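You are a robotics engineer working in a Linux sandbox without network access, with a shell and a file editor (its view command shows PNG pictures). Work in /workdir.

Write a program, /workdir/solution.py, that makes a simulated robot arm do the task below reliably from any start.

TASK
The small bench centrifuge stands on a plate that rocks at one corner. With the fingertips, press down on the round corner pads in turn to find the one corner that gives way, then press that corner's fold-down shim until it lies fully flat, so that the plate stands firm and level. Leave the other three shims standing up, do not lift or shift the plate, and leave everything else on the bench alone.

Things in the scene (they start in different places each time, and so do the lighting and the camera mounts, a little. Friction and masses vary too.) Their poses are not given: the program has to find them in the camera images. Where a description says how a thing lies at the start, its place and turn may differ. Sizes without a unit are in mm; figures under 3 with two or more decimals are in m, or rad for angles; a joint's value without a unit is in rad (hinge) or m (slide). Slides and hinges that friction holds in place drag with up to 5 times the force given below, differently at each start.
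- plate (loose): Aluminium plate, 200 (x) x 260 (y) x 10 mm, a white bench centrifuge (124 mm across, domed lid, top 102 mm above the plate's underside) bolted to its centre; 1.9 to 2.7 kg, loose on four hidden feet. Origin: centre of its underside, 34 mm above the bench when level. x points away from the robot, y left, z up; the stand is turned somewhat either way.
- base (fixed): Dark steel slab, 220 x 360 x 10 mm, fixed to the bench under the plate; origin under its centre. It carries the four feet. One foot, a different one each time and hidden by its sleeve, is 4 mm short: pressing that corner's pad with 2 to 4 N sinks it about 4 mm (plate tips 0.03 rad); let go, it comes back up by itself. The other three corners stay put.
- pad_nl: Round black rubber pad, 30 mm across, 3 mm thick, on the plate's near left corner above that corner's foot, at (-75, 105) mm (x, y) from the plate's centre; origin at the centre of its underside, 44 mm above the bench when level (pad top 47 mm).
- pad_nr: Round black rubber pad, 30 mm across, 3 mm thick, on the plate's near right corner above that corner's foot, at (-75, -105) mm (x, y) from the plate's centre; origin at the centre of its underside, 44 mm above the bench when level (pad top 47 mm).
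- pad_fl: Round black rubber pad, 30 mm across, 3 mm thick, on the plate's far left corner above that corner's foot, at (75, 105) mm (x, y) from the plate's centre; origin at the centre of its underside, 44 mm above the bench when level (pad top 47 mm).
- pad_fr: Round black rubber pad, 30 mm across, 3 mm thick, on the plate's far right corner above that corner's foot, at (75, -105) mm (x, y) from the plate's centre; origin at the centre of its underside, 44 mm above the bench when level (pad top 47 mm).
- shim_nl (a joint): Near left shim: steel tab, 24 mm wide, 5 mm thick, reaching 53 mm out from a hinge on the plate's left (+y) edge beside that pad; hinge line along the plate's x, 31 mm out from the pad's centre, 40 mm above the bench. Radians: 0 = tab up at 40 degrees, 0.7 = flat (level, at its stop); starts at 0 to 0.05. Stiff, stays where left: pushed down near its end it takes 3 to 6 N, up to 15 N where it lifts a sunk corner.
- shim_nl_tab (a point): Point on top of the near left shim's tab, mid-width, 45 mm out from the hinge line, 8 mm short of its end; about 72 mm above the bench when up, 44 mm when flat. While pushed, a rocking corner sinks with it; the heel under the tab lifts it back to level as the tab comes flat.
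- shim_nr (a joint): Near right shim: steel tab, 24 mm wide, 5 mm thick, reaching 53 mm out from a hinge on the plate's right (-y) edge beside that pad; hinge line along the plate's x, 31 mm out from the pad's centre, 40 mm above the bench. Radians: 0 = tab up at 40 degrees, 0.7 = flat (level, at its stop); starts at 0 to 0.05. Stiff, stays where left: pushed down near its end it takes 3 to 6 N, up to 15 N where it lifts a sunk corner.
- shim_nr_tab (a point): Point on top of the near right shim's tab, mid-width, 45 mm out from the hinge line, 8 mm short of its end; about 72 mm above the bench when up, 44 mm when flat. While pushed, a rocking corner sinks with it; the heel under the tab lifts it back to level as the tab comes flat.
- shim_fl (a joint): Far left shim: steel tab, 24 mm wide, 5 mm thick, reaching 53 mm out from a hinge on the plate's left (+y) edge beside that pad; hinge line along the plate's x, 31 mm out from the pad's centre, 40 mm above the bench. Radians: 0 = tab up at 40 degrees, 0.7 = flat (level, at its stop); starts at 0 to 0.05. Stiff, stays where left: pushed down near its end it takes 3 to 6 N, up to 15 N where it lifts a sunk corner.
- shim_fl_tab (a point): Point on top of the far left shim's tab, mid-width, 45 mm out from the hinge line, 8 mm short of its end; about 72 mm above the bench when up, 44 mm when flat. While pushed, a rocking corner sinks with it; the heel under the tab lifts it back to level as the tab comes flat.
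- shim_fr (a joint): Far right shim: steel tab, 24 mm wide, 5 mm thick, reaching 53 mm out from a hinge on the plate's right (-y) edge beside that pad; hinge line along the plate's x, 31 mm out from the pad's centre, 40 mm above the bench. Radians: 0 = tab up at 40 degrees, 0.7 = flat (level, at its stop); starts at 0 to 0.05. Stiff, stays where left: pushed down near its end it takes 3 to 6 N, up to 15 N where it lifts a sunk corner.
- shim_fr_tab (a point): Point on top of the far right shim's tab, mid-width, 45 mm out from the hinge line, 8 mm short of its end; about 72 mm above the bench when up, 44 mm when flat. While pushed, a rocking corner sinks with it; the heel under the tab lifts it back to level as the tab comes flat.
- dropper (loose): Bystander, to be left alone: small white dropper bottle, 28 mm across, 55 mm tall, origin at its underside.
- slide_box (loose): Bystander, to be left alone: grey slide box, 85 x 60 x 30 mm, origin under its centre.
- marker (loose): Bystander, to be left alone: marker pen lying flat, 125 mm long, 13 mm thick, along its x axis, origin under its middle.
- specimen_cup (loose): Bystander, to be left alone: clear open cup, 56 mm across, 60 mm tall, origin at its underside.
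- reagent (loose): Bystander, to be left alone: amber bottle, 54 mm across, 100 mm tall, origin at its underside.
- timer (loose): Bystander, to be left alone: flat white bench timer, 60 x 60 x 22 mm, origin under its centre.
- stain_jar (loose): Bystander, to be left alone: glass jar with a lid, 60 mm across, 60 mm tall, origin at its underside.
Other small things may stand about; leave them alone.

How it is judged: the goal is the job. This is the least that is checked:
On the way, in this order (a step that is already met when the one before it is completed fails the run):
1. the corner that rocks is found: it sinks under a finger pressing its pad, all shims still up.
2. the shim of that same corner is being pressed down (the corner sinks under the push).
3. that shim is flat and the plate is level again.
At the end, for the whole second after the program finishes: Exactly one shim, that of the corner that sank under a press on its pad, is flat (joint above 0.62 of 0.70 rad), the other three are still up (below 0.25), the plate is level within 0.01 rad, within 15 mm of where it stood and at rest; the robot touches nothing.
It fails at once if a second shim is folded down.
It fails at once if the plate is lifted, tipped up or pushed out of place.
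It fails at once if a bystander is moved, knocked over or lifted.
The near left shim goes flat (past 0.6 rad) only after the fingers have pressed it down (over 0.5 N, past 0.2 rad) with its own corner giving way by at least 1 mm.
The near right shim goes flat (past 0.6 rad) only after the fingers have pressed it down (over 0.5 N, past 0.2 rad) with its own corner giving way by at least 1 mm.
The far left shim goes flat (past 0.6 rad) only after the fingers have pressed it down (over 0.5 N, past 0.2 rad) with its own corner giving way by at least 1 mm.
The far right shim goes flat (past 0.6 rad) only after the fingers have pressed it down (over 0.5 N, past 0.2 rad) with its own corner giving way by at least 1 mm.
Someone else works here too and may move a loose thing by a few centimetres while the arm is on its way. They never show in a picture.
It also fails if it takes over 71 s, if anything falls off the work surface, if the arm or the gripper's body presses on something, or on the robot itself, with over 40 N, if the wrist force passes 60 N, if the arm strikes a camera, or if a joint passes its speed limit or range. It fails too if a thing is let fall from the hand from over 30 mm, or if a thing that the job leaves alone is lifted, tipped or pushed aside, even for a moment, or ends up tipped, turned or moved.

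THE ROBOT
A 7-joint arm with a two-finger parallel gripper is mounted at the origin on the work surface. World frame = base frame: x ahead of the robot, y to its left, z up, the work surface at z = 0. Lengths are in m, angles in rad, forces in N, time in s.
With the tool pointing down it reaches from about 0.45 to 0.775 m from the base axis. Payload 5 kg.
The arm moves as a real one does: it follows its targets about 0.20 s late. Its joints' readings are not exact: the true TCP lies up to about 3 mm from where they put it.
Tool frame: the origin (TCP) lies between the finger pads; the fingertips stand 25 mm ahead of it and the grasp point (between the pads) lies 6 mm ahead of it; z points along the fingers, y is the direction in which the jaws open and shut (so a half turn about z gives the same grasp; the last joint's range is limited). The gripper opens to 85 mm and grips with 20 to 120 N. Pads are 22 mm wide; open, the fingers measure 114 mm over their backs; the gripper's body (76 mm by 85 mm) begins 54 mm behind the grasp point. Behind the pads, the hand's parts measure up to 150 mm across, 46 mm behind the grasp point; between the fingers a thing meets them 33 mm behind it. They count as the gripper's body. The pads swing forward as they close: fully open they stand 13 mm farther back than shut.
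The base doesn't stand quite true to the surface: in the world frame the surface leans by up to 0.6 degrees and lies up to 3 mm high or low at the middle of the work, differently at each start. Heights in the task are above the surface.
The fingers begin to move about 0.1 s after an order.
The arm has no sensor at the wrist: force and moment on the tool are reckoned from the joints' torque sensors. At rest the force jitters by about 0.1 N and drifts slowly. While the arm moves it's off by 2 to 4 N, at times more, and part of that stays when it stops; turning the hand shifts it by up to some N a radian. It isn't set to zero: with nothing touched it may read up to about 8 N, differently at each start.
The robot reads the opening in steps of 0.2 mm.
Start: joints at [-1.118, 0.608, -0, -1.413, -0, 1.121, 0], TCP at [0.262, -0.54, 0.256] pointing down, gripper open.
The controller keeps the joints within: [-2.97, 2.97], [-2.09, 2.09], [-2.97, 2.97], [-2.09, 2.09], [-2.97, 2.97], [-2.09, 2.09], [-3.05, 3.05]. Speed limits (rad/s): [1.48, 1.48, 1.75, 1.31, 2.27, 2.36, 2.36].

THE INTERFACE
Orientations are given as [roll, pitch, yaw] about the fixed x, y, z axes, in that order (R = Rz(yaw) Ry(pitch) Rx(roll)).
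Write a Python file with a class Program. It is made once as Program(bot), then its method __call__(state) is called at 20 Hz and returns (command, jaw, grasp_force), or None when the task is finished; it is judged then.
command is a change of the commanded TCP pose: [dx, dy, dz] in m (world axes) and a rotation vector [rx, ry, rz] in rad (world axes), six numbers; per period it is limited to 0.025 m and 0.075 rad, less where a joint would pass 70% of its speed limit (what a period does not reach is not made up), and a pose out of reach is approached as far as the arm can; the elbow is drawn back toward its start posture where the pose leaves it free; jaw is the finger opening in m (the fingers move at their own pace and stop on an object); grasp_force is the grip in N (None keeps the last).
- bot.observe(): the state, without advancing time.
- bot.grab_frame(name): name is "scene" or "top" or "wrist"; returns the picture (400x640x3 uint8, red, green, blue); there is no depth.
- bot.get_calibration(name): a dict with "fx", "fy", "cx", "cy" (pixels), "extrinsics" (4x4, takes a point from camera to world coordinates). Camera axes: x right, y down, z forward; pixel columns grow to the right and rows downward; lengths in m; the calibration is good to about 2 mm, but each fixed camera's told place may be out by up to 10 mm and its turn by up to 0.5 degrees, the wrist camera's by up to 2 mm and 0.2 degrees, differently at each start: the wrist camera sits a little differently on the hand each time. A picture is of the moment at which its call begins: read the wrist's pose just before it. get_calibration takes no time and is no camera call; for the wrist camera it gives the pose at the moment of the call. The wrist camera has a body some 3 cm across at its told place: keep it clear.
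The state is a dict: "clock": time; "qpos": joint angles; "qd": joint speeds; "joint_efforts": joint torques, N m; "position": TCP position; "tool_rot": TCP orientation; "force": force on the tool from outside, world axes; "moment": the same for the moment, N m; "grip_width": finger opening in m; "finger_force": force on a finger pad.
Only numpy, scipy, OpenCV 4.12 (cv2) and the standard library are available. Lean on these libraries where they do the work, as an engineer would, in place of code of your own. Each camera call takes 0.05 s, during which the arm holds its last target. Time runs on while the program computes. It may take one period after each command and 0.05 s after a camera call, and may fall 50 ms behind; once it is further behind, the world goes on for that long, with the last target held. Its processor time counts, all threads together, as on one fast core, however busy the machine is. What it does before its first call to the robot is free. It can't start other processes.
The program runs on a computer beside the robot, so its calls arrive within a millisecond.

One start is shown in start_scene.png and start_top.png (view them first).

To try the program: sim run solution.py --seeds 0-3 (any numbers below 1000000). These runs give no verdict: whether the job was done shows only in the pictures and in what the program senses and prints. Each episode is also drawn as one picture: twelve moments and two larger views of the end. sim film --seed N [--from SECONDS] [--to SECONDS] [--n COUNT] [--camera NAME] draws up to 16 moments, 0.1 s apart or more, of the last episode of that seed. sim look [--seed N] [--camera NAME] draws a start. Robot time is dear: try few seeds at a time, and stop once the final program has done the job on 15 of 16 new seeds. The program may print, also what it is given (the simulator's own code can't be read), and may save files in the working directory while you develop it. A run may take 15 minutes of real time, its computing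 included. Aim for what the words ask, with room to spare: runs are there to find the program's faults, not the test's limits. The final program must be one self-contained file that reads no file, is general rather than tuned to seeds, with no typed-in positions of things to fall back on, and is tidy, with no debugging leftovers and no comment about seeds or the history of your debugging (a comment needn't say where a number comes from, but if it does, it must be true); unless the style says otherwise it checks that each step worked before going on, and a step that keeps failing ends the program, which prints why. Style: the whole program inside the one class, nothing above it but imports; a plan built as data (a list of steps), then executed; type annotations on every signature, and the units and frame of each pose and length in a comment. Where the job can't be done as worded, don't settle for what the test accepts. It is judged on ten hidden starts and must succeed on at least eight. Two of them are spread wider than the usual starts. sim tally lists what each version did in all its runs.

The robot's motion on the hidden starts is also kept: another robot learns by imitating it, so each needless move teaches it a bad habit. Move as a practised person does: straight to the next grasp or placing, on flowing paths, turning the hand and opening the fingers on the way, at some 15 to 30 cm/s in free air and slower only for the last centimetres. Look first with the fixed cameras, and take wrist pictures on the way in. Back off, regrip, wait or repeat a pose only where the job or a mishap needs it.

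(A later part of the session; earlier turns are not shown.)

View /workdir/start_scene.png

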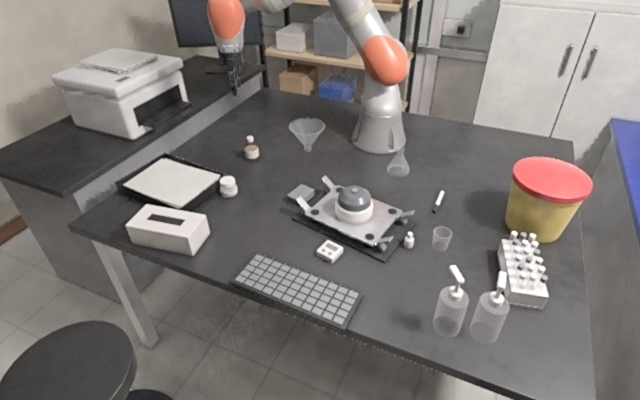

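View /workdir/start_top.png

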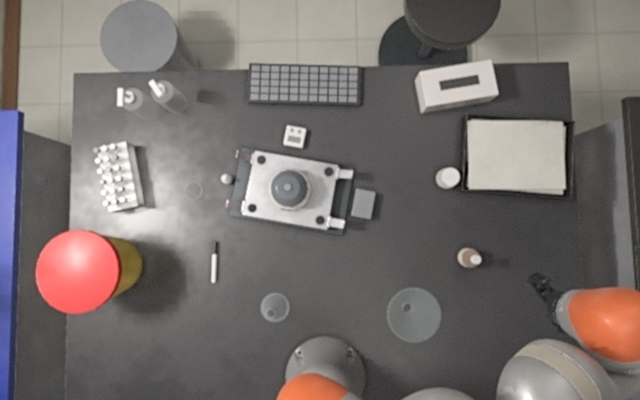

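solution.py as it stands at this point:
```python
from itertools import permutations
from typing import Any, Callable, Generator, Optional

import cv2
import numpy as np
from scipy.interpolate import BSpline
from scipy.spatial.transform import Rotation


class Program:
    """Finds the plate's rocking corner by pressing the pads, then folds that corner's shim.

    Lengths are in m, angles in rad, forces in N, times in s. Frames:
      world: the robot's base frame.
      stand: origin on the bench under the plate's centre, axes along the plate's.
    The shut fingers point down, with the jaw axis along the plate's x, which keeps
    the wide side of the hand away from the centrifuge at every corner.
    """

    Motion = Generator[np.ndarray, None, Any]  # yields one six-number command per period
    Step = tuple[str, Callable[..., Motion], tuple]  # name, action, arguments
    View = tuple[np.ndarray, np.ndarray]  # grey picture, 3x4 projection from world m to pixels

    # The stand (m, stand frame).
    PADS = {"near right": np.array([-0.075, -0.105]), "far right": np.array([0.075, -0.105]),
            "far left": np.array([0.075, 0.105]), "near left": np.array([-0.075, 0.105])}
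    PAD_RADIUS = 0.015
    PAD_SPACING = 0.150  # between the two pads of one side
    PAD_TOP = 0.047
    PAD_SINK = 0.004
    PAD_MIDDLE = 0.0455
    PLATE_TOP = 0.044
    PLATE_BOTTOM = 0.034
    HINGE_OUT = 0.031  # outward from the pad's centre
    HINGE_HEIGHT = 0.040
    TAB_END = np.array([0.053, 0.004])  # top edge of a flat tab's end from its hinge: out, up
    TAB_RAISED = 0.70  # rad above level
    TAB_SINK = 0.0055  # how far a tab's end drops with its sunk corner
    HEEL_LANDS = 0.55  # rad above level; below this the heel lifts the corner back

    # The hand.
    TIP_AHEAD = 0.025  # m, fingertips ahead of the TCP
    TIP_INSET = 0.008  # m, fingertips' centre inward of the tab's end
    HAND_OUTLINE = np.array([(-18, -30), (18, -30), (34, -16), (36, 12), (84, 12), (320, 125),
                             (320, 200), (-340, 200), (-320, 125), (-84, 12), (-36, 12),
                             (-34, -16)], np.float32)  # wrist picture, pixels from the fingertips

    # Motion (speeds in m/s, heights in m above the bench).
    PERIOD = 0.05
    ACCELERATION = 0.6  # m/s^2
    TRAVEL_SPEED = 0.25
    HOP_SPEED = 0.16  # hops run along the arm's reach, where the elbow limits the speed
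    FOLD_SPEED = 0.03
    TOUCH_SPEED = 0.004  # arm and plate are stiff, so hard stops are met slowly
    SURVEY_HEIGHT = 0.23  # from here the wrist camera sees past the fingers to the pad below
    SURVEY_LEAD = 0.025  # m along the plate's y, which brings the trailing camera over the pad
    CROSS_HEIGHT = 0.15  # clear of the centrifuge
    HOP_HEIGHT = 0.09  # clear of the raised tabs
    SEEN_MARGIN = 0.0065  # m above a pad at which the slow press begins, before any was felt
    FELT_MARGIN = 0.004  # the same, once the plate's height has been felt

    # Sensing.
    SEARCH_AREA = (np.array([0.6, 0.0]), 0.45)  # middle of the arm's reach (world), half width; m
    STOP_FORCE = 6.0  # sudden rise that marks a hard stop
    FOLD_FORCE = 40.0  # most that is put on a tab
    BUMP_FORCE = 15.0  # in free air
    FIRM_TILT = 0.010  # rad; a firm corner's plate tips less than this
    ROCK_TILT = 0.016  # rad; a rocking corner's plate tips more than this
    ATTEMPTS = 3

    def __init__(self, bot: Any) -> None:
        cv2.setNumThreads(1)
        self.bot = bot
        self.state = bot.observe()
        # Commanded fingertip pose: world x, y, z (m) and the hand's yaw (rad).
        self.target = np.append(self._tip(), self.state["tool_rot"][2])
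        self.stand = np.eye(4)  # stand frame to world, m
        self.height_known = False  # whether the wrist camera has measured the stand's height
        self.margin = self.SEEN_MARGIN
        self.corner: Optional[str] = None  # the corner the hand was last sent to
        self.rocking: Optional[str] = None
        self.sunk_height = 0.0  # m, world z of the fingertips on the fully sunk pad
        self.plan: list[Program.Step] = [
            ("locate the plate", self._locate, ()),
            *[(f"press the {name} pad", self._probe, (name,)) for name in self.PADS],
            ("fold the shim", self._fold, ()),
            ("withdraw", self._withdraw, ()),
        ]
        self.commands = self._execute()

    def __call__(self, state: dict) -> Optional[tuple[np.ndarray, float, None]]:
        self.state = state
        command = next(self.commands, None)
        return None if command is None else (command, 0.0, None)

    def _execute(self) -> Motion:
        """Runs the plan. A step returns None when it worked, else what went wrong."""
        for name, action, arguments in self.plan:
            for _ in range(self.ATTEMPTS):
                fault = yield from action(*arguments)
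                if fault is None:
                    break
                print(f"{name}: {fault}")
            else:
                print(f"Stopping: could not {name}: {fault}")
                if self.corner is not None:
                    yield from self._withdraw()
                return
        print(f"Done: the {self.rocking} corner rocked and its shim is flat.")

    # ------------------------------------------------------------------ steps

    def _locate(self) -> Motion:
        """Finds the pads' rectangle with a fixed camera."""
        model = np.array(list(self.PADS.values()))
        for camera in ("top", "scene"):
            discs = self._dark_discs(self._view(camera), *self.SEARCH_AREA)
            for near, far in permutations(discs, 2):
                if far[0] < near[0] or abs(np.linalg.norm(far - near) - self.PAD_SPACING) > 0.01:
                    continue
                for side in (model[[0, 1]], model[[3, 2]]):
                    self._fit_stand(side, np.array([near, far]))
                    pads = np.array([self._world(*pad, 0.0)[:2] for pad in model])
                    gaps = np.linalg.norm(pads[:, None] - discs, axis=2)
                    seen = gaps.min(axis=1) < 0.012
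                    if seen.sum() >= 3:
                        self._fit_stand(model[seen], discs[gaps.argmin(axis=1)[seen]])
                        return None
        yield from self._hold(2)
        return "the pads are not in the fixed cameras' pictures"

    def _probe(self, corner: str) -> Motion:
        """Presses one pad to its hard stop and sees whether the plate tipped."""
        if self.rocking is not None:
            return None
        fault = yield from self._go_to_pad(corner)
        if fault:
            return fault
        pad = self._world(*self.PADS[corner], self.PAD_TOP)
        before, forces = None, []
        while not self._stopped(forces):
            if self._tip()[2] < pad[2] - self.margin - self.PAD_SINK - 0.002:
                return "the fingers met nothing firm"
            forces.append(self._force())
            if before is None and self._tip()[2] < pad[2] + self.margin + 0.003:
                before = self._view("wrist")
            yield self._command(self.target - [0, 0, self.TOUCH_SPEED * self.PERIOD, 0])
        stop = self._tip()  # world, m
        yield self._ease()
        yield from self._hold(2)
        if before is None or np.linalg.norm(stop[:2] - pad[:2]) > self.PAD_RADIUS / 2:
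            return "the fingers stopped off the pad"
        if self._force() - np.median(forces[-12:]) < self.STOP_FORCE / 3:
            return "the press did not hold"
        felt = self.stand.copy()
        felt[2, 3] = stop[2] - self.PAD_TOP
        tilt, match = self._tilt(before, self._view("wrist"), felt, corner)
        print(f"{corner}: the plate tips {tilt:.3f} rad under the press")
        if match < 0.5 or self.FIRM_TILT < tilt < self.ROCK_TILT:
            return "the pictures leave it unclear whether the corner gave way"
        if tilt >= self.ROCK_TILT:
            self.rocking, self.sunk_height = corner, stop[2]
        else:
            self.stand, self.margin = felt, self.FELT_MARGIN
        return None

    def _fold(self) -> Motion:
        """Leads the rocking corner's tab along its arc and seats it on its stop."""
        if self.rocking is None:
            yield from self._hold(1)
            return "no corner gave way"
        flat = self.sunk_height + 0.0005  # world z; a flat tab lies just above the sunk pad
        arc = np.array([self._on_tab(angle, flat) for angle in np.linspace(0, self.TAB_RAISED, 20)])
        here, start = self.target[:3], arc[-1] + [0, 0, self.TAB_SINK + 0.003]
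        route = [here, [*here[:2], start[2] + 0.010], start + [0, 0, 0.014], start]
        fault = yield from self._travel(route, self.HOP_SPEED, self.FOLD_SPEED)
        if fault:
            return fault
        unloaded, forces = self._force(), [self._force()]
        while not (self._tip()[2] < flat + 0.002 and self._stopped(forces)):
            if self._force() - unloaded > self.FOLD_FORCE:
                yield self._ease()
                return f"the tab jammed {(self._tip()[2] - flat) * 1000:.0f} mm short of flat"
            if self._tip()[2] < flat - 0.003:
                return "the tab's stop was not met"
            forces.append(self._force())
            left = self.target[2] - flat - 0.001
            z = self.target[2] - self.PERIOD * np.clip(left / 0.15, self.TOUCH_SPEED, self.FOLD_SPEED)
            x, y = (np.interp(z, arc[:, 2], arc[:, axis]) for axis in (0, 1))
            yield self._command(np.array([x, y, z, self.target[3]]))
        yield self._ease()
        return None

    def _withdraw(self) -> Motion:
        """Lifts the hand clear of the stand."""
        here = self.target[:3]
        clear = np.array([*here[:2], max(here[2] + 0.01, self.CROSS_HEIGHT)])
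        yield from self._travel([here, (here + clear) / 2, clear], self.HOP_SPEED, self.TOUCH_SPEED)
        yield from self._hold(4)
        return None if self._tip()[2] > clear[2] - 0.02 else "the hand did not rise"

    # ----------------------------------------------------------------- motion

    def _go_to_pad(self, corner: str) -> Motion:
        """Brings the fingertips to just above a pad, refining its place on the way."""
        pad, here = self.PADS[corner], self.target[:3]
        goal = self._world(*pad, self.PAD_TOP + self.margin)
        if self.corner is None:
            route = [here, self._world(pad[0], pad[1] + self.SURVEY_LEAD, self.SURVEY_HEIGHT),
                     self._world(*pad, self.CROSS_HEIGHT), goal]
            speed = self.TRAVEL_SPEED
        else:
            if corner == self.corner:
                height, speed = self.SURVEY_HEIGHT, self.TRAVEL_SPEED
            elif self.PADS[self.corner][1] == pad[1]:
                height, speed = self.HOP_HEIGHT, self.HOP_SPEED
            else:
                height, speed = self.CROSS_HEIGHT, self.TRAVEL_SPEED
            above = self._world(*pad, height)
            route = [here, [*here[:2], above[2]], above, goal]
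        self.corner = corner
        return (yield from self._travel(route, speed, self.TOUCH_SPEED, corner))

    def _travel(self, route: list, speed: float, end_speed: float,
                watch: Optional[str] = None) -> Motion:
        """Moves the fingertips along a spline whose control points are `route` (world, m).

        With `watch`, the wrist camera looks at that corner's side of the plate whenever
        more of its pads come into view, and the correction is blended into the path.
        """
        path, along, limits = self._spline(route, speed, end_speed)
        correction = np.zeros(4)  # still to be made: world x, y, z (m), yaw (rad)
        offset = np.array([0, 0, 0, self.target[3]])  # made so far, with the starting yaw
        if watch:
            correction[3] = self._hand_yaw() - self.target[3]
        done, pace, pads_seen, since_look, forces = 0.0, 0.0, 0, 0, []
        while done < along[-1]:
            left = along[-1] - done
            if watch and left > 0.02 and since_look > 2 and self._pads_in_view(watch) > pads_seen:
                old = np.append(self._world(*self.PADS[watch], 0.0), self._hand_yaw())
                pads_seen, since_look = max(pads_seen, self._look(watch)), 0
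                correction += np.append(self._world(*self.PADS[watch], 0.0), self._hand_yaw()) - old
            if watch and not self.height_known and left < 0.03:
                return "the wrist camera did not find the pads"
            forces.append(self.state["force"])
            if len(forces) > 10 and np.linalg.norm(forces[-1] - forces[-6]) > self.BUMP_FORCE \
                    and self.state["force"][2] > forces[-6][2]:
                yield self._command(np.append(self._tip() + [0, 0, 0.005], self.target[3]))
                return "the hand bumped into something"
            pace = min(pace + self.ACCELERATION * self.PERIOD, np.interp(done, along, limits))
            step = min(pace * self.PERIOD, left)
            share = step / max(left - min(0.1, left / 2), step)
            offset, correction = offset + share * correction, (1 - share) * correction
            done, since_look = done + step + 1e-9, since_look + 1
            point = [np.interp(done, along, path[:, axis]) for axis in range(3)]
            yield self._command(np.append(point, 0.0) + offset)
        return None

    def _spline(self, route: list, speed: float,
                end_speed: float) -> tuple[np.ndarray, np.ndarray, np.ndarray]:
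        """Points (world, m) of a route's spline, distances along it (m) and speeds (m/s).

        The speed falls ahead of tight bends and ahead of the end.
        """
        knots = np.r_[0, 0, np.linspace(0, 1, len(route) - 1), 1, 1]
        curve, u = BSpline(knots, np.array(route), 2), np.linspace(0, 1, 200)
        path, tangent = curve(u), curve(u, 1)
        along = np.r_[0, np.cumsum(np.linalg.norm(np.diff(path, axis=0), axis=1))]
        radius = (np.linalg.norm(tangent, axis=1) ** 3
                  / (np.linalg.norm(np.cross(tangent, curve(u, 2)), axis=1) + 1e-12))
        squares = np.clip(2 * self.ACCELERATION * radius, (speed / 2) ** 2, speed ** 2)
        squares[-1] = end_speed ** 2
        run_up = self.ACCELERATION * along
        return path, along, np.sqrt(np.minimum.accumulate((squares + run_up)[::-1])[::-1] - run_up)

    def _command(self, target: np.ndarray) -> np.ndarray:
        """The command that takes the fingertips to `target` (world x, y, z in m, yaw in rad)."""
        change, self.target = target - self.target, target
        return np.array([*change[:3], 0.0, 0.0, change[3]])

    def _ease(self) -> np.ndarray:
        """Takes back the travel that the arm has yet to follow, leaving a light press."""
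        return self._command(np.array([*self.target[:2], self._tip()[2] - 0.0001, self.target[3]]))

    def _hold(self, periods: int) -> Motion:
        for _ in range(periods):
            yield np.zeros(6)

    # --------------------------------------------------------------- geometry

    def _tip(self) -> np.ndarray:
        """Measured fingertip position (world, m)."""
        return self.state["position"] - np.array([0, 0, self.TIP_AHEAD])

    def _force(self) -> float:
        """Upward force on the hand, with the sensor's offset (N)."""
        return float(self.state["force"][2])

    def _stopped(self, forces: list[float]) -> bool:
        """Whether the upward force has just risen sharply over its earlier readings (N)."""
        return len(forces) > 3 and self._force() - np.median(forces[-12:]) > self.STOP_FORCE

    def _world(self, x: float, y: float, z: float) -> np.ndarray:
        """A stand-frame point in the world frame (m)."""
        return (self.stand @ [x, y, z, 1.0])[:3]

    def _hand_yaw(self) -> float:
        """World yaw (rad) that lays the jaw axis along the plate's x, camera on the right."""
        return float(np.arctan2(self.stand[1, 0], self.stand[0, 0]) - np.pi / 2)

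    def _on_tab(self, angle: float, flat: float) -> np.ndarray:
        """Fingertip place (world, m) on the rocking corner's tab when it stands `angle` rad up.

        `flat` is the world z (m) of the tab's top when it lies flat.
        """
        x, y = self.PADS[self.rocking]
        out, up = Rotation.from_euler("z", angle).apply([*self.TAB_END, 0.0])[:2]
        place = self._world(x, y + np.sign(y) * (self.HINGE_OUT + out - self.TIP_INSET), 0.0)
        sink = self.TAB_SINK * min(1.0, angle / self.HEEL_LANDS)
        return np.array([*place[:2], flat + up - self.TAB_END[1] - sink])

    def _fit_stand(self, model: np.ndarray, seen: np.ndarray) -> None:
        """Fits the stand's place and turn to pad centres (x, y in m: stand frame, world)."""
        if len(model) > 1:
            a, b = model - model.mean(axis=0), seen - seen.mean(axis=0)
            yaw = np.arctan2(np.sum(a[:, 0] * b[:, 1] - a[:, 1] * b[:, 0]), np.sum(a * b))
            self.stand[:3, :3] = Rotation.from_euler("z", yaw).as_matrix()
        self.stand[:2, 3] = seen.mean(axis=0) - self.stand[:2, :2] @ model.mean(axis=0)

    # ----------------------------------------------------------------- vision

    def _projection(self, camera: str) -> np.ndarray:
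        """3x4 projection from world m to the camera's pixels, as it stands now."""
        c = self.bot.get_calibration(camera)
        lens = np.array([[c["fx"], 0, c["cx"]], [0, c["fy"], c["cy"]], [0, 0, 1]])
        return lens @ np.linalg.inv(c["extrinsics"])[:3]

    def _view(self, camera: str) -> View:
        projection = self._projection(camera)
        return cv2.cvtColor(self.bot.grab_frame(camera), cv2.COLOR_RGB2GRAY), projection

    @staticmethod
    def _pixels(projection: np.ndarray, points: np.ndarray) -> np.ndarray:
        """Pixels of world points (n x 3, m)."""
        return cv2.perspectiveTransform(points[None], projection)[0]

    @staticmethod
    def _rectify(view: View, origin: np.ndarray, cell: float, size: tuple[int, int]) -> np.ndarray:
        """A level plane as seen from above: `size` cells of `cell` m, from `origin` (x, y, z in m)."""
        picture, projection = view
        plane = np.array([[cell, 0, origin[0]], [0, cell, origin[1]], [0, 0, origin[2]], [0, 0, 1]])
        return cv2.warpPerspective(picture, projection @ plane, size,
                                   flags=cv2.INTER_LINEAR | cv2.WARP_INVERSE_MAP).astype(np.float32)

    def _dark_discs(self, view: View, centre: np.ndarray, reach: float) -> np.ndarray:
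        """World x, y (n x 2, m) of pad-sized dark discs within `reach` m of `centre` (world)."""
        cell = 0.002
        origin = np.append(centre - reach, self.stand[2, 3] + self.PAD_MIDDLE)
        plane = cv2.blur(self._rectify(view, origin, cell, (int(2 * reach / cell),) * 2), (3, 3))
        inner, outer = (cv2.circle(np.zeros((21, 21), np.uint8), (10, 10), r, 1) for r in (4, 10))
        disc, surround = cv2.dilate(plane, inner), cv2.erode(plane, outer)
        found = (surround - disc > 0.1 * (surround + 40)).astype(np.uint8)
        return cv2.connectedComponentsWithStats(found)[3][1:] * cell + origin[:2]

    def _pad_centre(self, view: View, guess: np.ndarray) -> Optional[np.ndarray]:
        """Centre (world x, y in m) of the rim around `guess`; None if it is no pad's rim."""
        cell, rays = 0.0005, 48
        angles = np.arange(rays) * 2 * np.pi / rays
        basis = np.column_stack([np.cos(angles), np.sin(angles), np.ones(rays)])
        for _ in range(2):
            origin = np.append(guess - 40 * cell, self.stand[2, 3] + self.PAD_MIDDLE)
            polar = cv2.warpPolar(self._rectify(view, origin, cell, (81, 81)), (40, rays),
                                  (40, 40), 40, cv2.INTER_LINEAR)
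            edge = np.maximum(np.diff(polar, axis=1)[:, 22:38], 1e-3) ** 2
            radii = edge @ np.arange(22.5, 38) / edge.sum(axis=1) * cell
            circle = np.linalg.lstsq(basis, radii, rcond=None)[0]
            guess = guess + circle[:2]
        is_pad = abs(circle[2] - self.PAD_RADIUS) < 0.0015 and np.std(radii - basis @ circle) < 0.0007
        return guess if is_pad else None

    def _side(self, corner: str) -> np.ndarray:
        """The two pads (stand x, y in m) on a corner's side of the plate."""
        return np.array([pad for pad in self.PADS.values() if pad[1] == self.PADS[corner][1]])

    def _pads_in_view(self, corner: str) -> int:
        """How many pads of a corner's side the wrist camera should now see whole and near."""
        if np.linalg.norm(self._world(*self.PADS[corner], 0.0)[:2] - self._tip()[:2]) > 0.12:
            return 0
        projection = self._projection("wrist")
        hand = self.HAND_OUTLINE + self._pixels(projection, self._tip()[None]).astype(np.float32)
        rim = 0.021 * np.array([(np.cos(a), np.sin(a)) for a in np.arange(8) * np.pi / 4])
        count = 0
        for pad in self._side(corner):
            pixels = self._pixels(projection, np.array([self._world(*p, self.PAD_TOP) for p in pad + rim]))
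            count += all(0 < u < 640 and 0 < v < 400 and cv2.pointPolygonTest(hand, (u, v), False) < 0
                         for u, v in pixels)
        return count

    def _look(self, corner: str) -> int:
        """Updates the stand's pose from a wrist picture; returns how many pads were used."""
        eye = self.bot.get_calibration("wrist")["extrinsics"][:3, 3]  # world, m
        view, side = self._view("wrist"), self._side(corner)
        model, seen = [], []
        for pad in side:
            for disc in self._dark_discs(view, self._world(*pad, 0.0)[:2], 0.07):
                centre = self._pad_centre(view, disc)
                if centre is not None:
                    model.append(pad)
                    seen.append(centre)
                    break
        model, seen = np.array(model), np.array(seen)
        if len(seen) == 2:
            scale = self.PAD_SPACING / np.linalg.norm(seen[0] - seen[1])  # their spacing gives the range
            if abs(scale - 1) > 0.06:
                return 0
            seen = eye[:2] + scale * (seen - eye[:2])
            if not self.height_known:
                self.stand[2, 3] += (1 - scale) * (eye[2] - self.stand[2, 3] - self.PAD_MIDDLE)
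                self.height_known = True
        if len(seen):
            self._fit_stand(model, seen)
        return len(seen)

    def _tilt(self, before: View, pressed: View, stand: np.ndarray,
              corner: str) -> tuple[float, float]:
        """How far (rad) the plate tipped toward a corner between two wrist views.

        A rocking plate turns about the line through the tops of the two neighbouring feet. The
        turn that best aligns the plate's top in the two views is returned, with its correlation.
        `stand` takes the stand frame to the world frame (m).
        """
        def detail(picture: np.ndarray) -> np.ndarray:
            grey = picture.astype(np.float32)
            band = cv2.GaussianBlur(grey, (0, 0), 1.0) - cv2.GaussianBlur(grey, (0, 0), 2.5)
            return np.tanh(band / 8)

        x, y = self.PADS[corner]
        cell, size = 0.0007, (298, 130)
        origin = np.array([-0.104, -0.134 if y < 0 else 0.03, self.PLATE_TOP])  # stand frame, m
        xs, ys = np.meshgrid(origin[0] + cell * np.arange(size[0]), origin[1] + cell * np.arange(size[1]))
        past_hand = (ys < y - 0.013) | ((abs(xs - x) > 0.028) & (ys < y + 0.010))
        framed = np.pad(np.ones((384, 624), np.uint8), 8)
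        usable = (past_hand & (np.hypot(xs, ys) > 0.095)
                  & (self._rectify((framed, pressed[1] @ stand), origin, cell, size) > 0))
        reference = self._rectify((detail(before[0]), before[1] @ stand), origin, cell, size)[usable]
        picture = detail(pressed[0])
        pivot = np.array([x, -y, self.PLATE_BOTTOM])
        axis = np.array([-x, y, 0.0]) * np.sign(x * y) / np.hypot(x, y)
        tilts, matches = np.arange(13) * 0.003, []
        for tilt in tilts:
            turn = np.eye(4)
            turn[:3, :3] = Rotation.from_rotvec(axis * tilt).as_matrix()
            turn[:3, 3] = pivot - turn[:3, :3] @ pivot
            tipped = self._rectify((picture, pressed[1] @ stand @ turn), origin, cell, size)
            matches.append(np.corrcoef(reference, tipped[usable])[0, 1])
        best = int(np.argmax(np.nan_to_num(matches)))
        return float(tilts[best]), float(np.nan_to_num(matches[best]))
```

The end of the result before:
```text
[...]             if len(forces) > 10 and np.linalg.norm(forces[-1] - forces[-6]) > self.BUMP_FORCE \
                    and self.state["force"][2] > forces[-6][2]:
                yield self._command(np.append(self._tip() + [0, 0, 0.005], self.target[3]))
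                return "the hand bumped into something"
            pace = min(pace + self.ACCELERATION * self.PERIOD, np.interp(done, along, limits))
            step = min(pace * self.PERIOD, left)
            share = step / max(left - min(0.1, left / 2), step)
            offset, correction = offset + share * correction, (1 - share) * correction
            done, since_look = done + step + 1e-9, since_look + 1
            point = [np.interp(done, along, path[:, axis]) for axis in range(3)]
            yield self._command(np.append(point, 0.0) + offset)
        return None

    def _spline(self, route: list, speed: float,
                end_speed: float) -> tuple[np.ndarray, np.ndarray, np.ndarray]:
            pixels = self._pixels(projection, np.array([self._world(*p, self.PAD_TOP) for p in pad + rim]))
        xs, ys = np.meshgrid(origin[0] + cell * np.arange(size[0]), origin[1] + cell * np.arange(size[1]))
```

```bash
cd /workdir; python3 - <<'E'
s=open('solution.py').read()
def rep(a,b):
    global s
    assert a in s,a
    s=s.replace(a,b)
rep("    HINGE_HEIGHT = 0.040\n","")
rep('''        self.plan: list[Program.Step] = [
            ("locate the plate", self._locate, ()),
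            *[(f"press the {name} pad", self._probe, (name,)) for name in self.PADS],
''','''        presses = [(f"press the {name} pad", self._probe, (name,)) for name in self.PADS]
        self.plan: list[Program.Step] = [
            ("locate the plate", self._locate, ()),
            *presses * 2,  # two rounds at most: presses are skipped once a corner has given way
''')
rep("self.margin = self.SEEN_MARGIN","self.margin = self.SEEN_MARGIN  # m")
rep('''        yield self._ease()
        return None

    def _withdraw''','''        print(f"The tab met its stop {(self._tip()[2] - flat) * 1000:+.1f} mm from the flat height.")
        yield self._ease()
        return None

    def _withdraw''')
rep('''            pixels = self._pixels(projection, np.array([self._world(*p, self.PAD_TOP) for p in pad + rim]))
''','''            points = np.array([self._world(*point, self.PAD_TOP) for point in pad + rim])
''');rep("for u, v in pixels)","for u, v in self._pixels(projection, points))")
rep("xs, ys = np.meshgrid(origin[0] + cell * np.arange(size[0]), origin[1] + cell * np.arange(size[1]))",
    "xs, ys = np.meshgrid(*(origin[axis] + cell * np.arange(size[axis]) for axis in (0, 1)))")
rep('''        """Runs the plan. A step returns None when it worked, else what went wrong."""''','''        """Runs the plan. A step returns None when it worked, else what went wrong."""''')
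rep("        pad = self._world(*self.PADS[corner], self.PAD_TOP)\n","        pad = self._world(*self.PADS[corner], self.PAD_TOP)  # world, m\n")
rep("        felt = self.stand.copy()\n","        felt = self.stand.copy()  # the stand's pose with its height taken from the touch\n")
rep("        arc = np.array([self._on_tab(angle, flat)","        # The tab's arc and the route to its upper end (world, m).\n        arc = np.array([self._on_tab(angle, flat)")
rep("        pad, here = self.PADS[corner], self.target[:3]\n","        pad, here = self.PADS[corner], self.target[:3]  # m: stand frame, world\n")
rep("        clear = np.array([*here[:2], max(here[2] + 0.01, self.CROSS_HEIGHT)])","        clear = np.array([*here[:2], max(here[2] + 0.01, self.CROSS_HEIGHT)])  # world, m")
rep("        pivot = np.array([x, -y, self.PLATE_BOTTOM])","        pivot = np.array([x, -y, self.PLATE_BOTTOM])  # stand frame, m")
open('solution.py','w').write(s)
E
sim run solution.py --seeds 2000-2007
```

```text
seed 2000: ran (19.1 s)
  peaks (forces smoothed over 0.04 s; joint_speed as a share of its limit): {'wrist_N': 19.53, 'joint_speed': 0.4}
  printed:
    near right: the plate tips 0.003 rad under the press
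    far right: the plate tips 0.000 rad under the press
    far left: the plate tips 0.024 rad under the press
    The tab met its stop -0.8 mm from the flat height.
    Done: the far left corner rocked and its shim is flat.
seed 2001: ran (11.8 s)
  peaks (forces smoothed over 0.04 s; joint_speed as a share of its limit): {'wrist_N': 19.38, 'joint_speed': 0.32}
  printed:
    near right: the plate tips 0.027 rad under the press
    The tab met its stop +0.3 mm from the flat height.
    Done: the near right corner rocked and its shim is flat.
seed 2002: ran (18.3 s)
  peaks (forces smoothed over 0.04 s; joint_speed as a share of its limit): {'wrist_N': 19.5, 'joint_speed': 0.39}
  printed:
    near right: the plate tips 0.000 rad under the press
    far right: the plate tips 0.003 rad under the press
    far left: the plate tips 0.024 rad under the press
    The tab met its stop -0.3 mm from the flat height.
    Done: the far left corner rocked and its shim is flat.
seed 2003: ran (11.5 s)
  peaks (forces smoothed over 0.04 s; joint_speed as a share of its limit): {'wrist_N': 17.71, 'joint_speed': 0.31}
  printed:
    near right: the plate tips 0.030 rad under the press
    The tab met its stop +0.2 mm from the flat height.
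    Done: the near right corner rocked and its shim is flat.
seed 2004: ran (20.95 s)
  peaks (forces smoothed over 0.04 s; joint_speed as a share of its limit): {'wrist_N': 20.33, 'joint_speed': 0.38}
  printed:
    near right: the plate tips 0.000 rad under the press
    far right: the plate tips 0.000 rad under the press
    far left: the plate tips 0.000 rad under the press
    near left: the plate tips 0.030 rad under the press
    The tab met its stop -0.3 mm from the flat height.
    Done: the near left corner rocked and its shim is flat.
seed 2005: ran (20.4 s)
  peaks (forces smoothed over 0.04 s; joint_speed as a share of its limit): {'wrist_N': 15.42, 'joint_speed': 0.4}
  printed:
    near right: the plate tips 0.000 rad under the press
    far right: the plate tips 0.003 rad under the press
    far left: the plate tips 0.003 rad under the press
    near left: the plate tips 0.021 rad under the press
    The tab met its stop +0.4 mm from the flat height.
    Done: the near left corner rocked and its shim is flat.
seed 2006: ran (22.1 s)
  peaks (forces smoothed over 0.04 s; joint_speed as a share of its limit): {'wrist_N': 23.08, 'joint_speed': 0.39}
  printed:
    near right: the plate tips 0.000 rad under the press
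    far right: the plate tips 0.000 rad under the press
    far left: the plate tips 0.003 rad under the press
    near left: the plate tips 0.027 rad under the press
    The tab met its stop -0.4 mm from the flat height.
    Done: the near left corner rocked and its shim is flat.
seed 2007: ran (17.55 s)
  peaks (forces smoothed over 0.04 s; joint_speed as a share of its limit): {'wrist_N': 20.96, 'joint_speed': 0.42}
  printed:
    near right: the plate tips 0.003 rad under the press
    far right: the plate tips 0.003 rad under the press
    far left: the plate tips 0.030 rad under the press
    The tab met its stop +0.2 mm from the flat height.
    Done: the far left corner rocked and its shim is flat.
seed 2000 drawn, picture: /workdir/pics/film_32_2000.png
seed 2001 drawn, picture: /workdir/pics/film_32_2001.png
seed 2002 drawn, picture: /workdir/pics/film_32_2002.png
seed 2003 drawn, picture: /workdir/pics/film_32_2003.png
seed 2004 drawn, picture: /workdir/pics/film_32_2004.png
seed 2005 drawn, picture: /workdir/pics/film_32_2005.png
seed 2006 drawn, picture: /workdir/pics/film_32_2006.png
seed 2007 drawn, picture: /workdir/pics/film_32_2007.png
8 run
```

```bash
cd /workdir; sim run solution.py --seeds 2008-2015 | grep -v drawn; sim tally; python3 -c "
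import cv2,glob,numpy as np
for k,r in enumerate((range(2000,2008),range(2008,2016))):
    I=[cv2.imread(glob.glob(f'pics/film_*_{s}.png')[0]) for s in r]
    I=[cv2.resize(np.hstack([i[675:,:600],cv2.resize(i[495:645,960:1160],(600,450),interpolation=cv2.INTER_CUBIC)]),None,fx=.8,fy=.8) for i in I]
    cv2.imwrite(f'd/end{k}.png',np.vstack([np.hstack(I[i:i+2]) for i in range(0,8,2)]))
"
```

View /workdir/d/end0.png

View /workdir/d/end1.png

```text
seed 2008: ran (18.25 s)
  peaks (forces smoothed over 0.04 s; joint_speed as a share of its limit): {'wrist_N': 20.37, 'joint_speed': 0.43}
  printed:
    near right: the plate tips 0.000 rad under the press
    far right: the plate tips 0.000 rad under the press
    far left: the plate tips 0.024 rad under the press
    The tab met its stop -0.3 mm from the flat height.
    Done: the far left corner rocked and its shim is flat.
seed 2009: ran (17.95 s)
  peaks (forces smoothed over 0.04 s; joint_speed as a share of its limit): {'wrist_N': 20.95, 'joint_speed': 0.41}
  printed:
    near right: the plate tips 0.003 rad under the press
    far right: the plate tips 0.000 rad under the press
    far left: the plate tips 0.027 rad under the press
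    The tab met its stop -0.1 mm from the flat height.
    Done: the far left corner rocked and its shim is flat.
seed 2010: ran (21.55 s)
  peaks (forces smoothed over 0.04 s; joint_speed as a share of its limit): {'wrist_N': 25.84, 'joint_speed': 0.37}
  printed:
    near right: the plate tips 0.000 rad under the press
    far right: the plate tips 0.000 rad under the press
    far left: the plate tips 0.000 rad under the press
    near left: the plate tips 0.021 rad under the press
    The tab met its stop -0.2 mm from the flat height.
    Done: the near left corner rocked and its shim is flat.
seed 2011: ran (17.85 s)
  peaks (forces smoothed over 0.04 s; joint_speed as a share of its limit): {'wrist_N': 22.03, 'joint_speed': 0.4}
  printed:
    near right: the plate tips 0.000 rad under the press
    far right: the plate tips 0.003 rad under the press
    far left: the plate tips 0.027 rad under the press
    The tab met its stop -0.1 mm from the flat height.
    Done: the far left corner rocked and its shim is flat.
seed 2012: ran (11.85 s)
  peaks (forces smoothed over 0.04 s; joint_speed as a share of its limit): {'wrist_N': 23.82, 'joint_speed': 0.31}
  printed:
    near right: the plate tips 0.024 rad under the press
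    The tab met its stop +0.2 mm from the flat height.
    Done: the near right corner rocked and its shim is flat.
seed 2013: ran (10.6 s)
  peaks (forces smoothed over 0.04 s; joint_speed as a share of its limit): {'wrist_N': 15.26, 'joint_speed': 0.31}
  printed:
    near right: the plate tips 0.027 rad under the press
    The tab met its stop -0.1 mm from the flat height.
    Done: the near right corner rocked and its shim is flat.
seed 2014: ran (11.45 s)
  peaks (forces smoothed over 0.04 s; joint_speed as a share of its limit): {'wrist_N': 21.39, 'joint_speed': 0.37}
  printed:
    near right: the plate tips 0.027 rad under the press
    The tab met its stop -0.8 mm from the flat height.
    Done: the near right corner rocked and its shim is flat.
seed 2015: ran (14.95 s)
  peaks (forces smoothed over 0.04 s; joint_speed as a share of its limit): {'wrist_N': 19.36, 'joint_speed': 0.39}
  printed:
    near right: the plate tips 0.006 rad under the press
    far right: the plate tips 0.027 rad under the press
    The tab met its stop +0.4 mm from the flat height.
    Done: the far right corner rocked and its shim is flat.
8 run
version 1, cap.py: 8 runs, on seeds 0-7; peak wrist force 0 N, highest fall 0 mm, largest shift of a thing to be left alone 0 mm
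version 2, ex.py: 2 runs, on seeds 0-1; peak wrist force 54 N, highest fall 0 mm, largest shift of a thing to be left alone 0 mm
version 3, dev.py: 2 runs, on seeds 0-1; peak wrist force 25 N, highest fall 0 mm, largest shift of a thing to be left alone 0 mm
version 4, dev.py: 4 runs, on seeds 1-4; peak wrist force 22 N, highest fall 0 mm, largest shift of a thing to be left alone 0 mm
version 5, dev.py: 4 runs, on seeds 103,109,117,121; peak wrist force 24 N, highest fall 0 mm, largest shift of a thing to be left alone 0 mm
version 6, dev.py: 4 runs, on seeds 109-111,121; peak wrist force 21 N, highest fall 0 mm, largest shift of a thing to be left alone 0 mm
version 7, solution.py as it stands: 16 runs, on seeds 2000-2015; peak wrist force 26 N, highest fall 0 mm, largest shift of a thing to be left alone 0 mm
```

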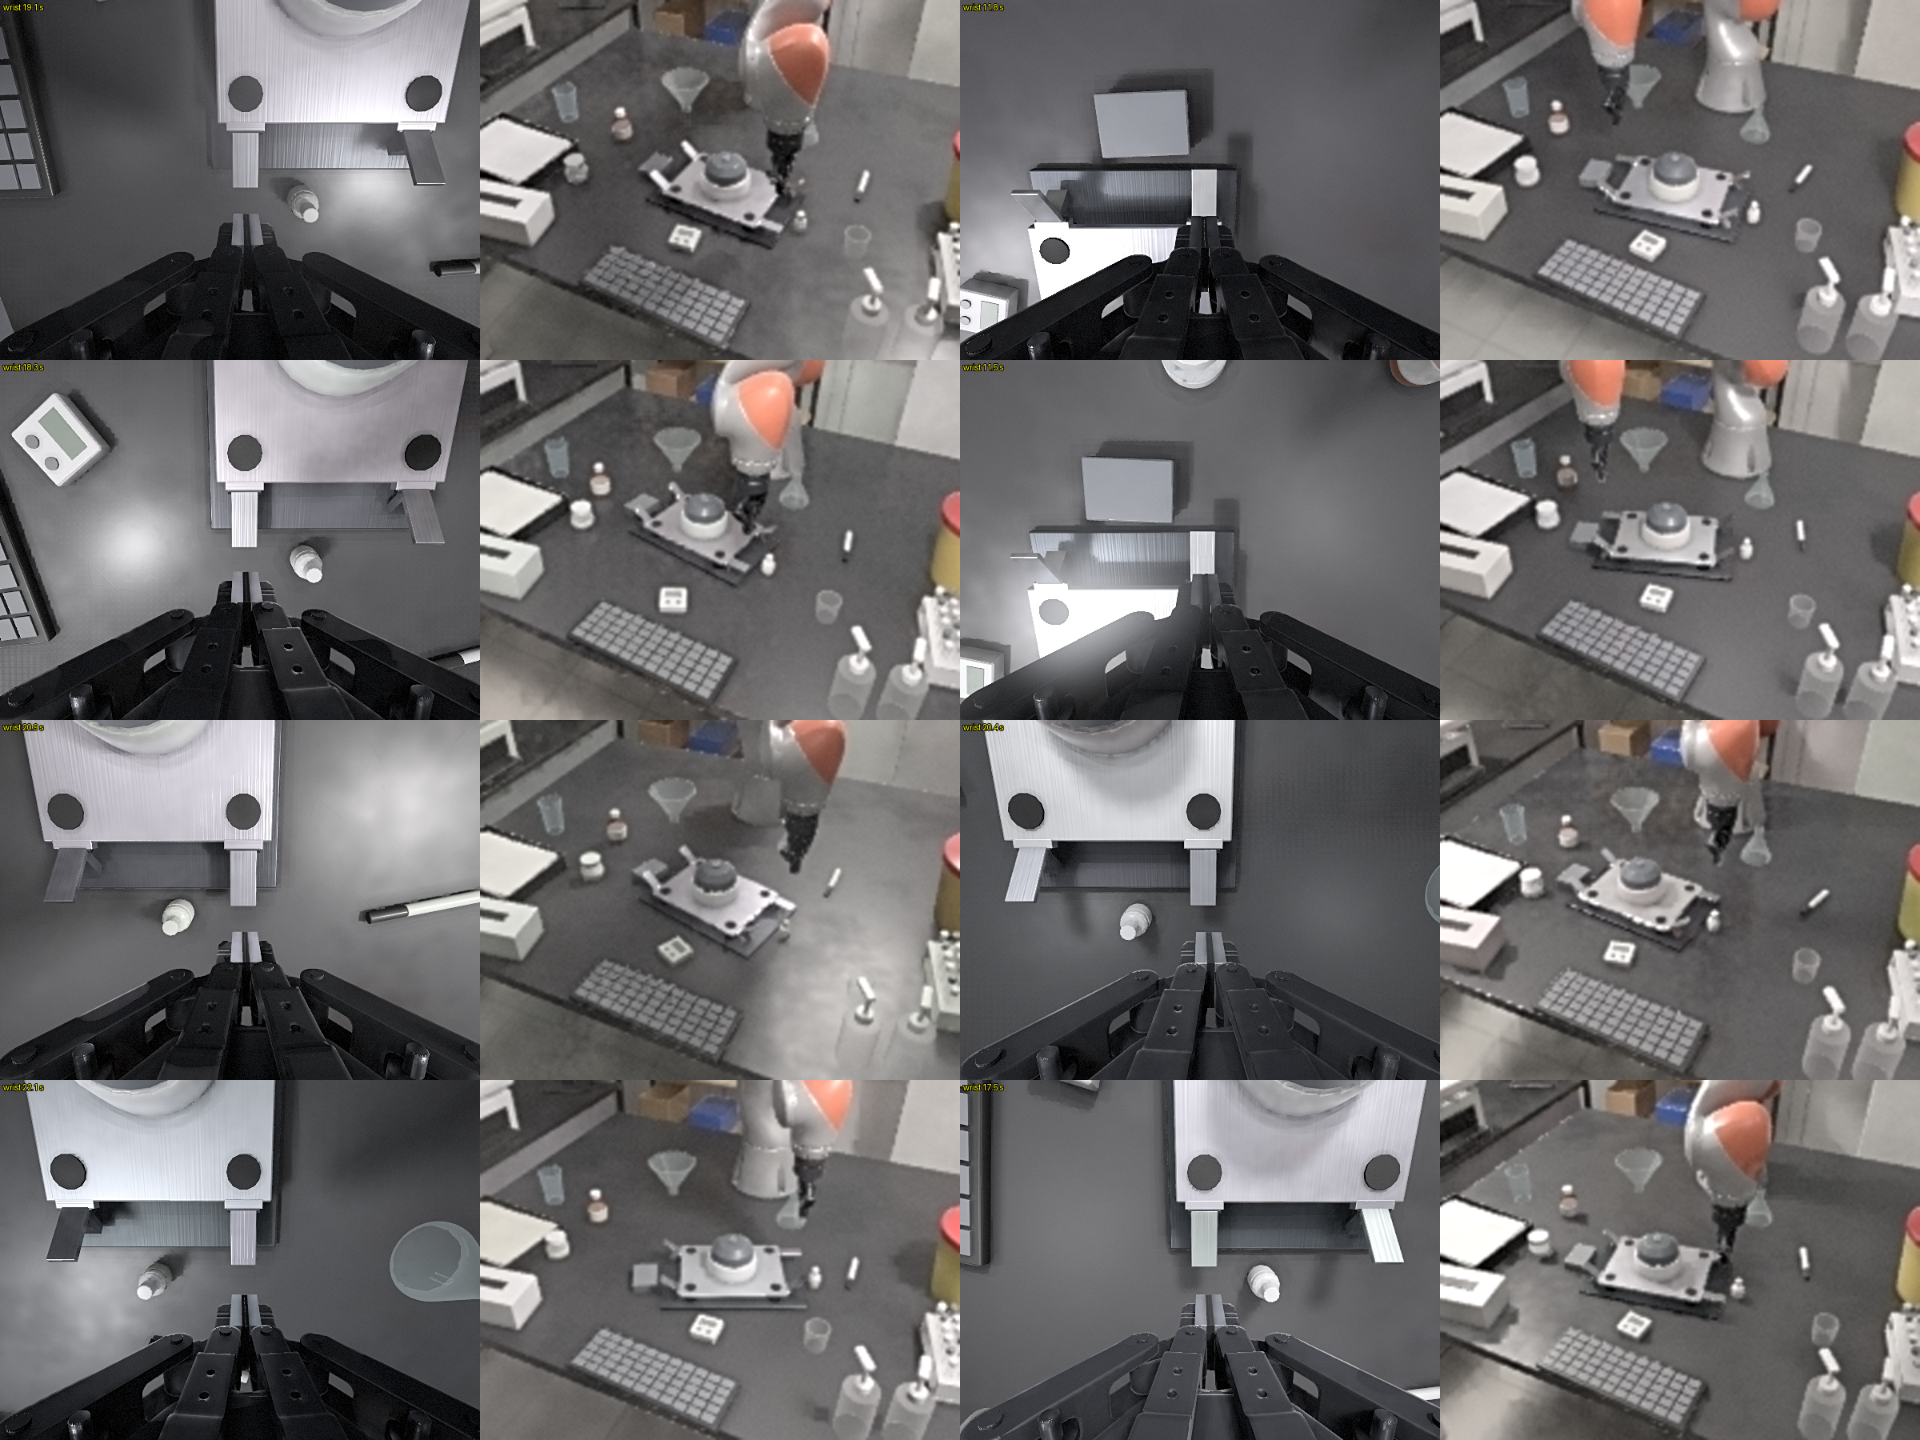

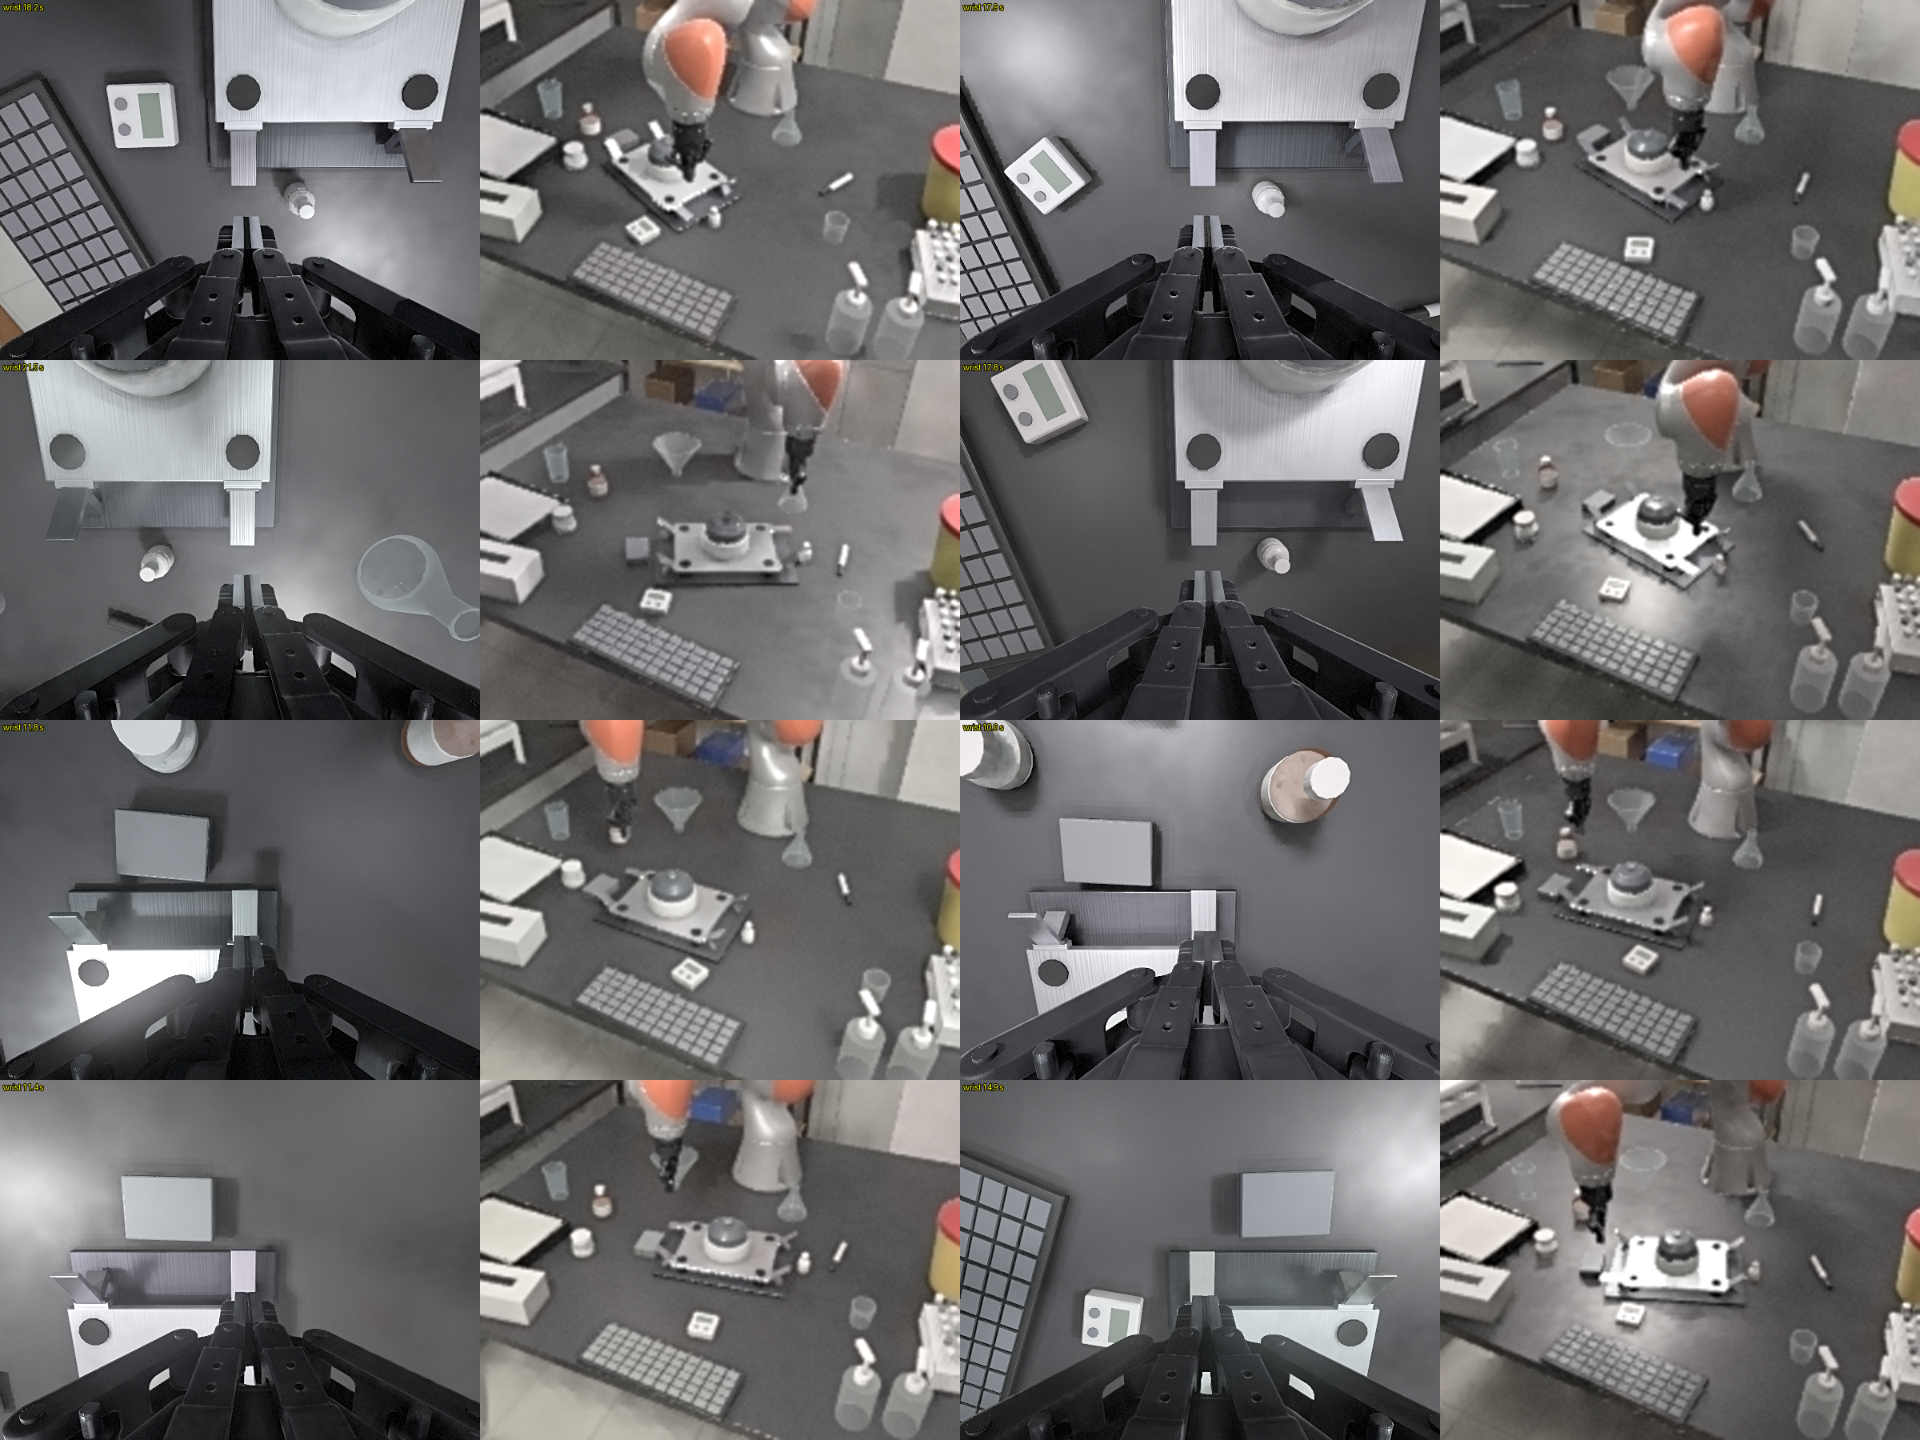

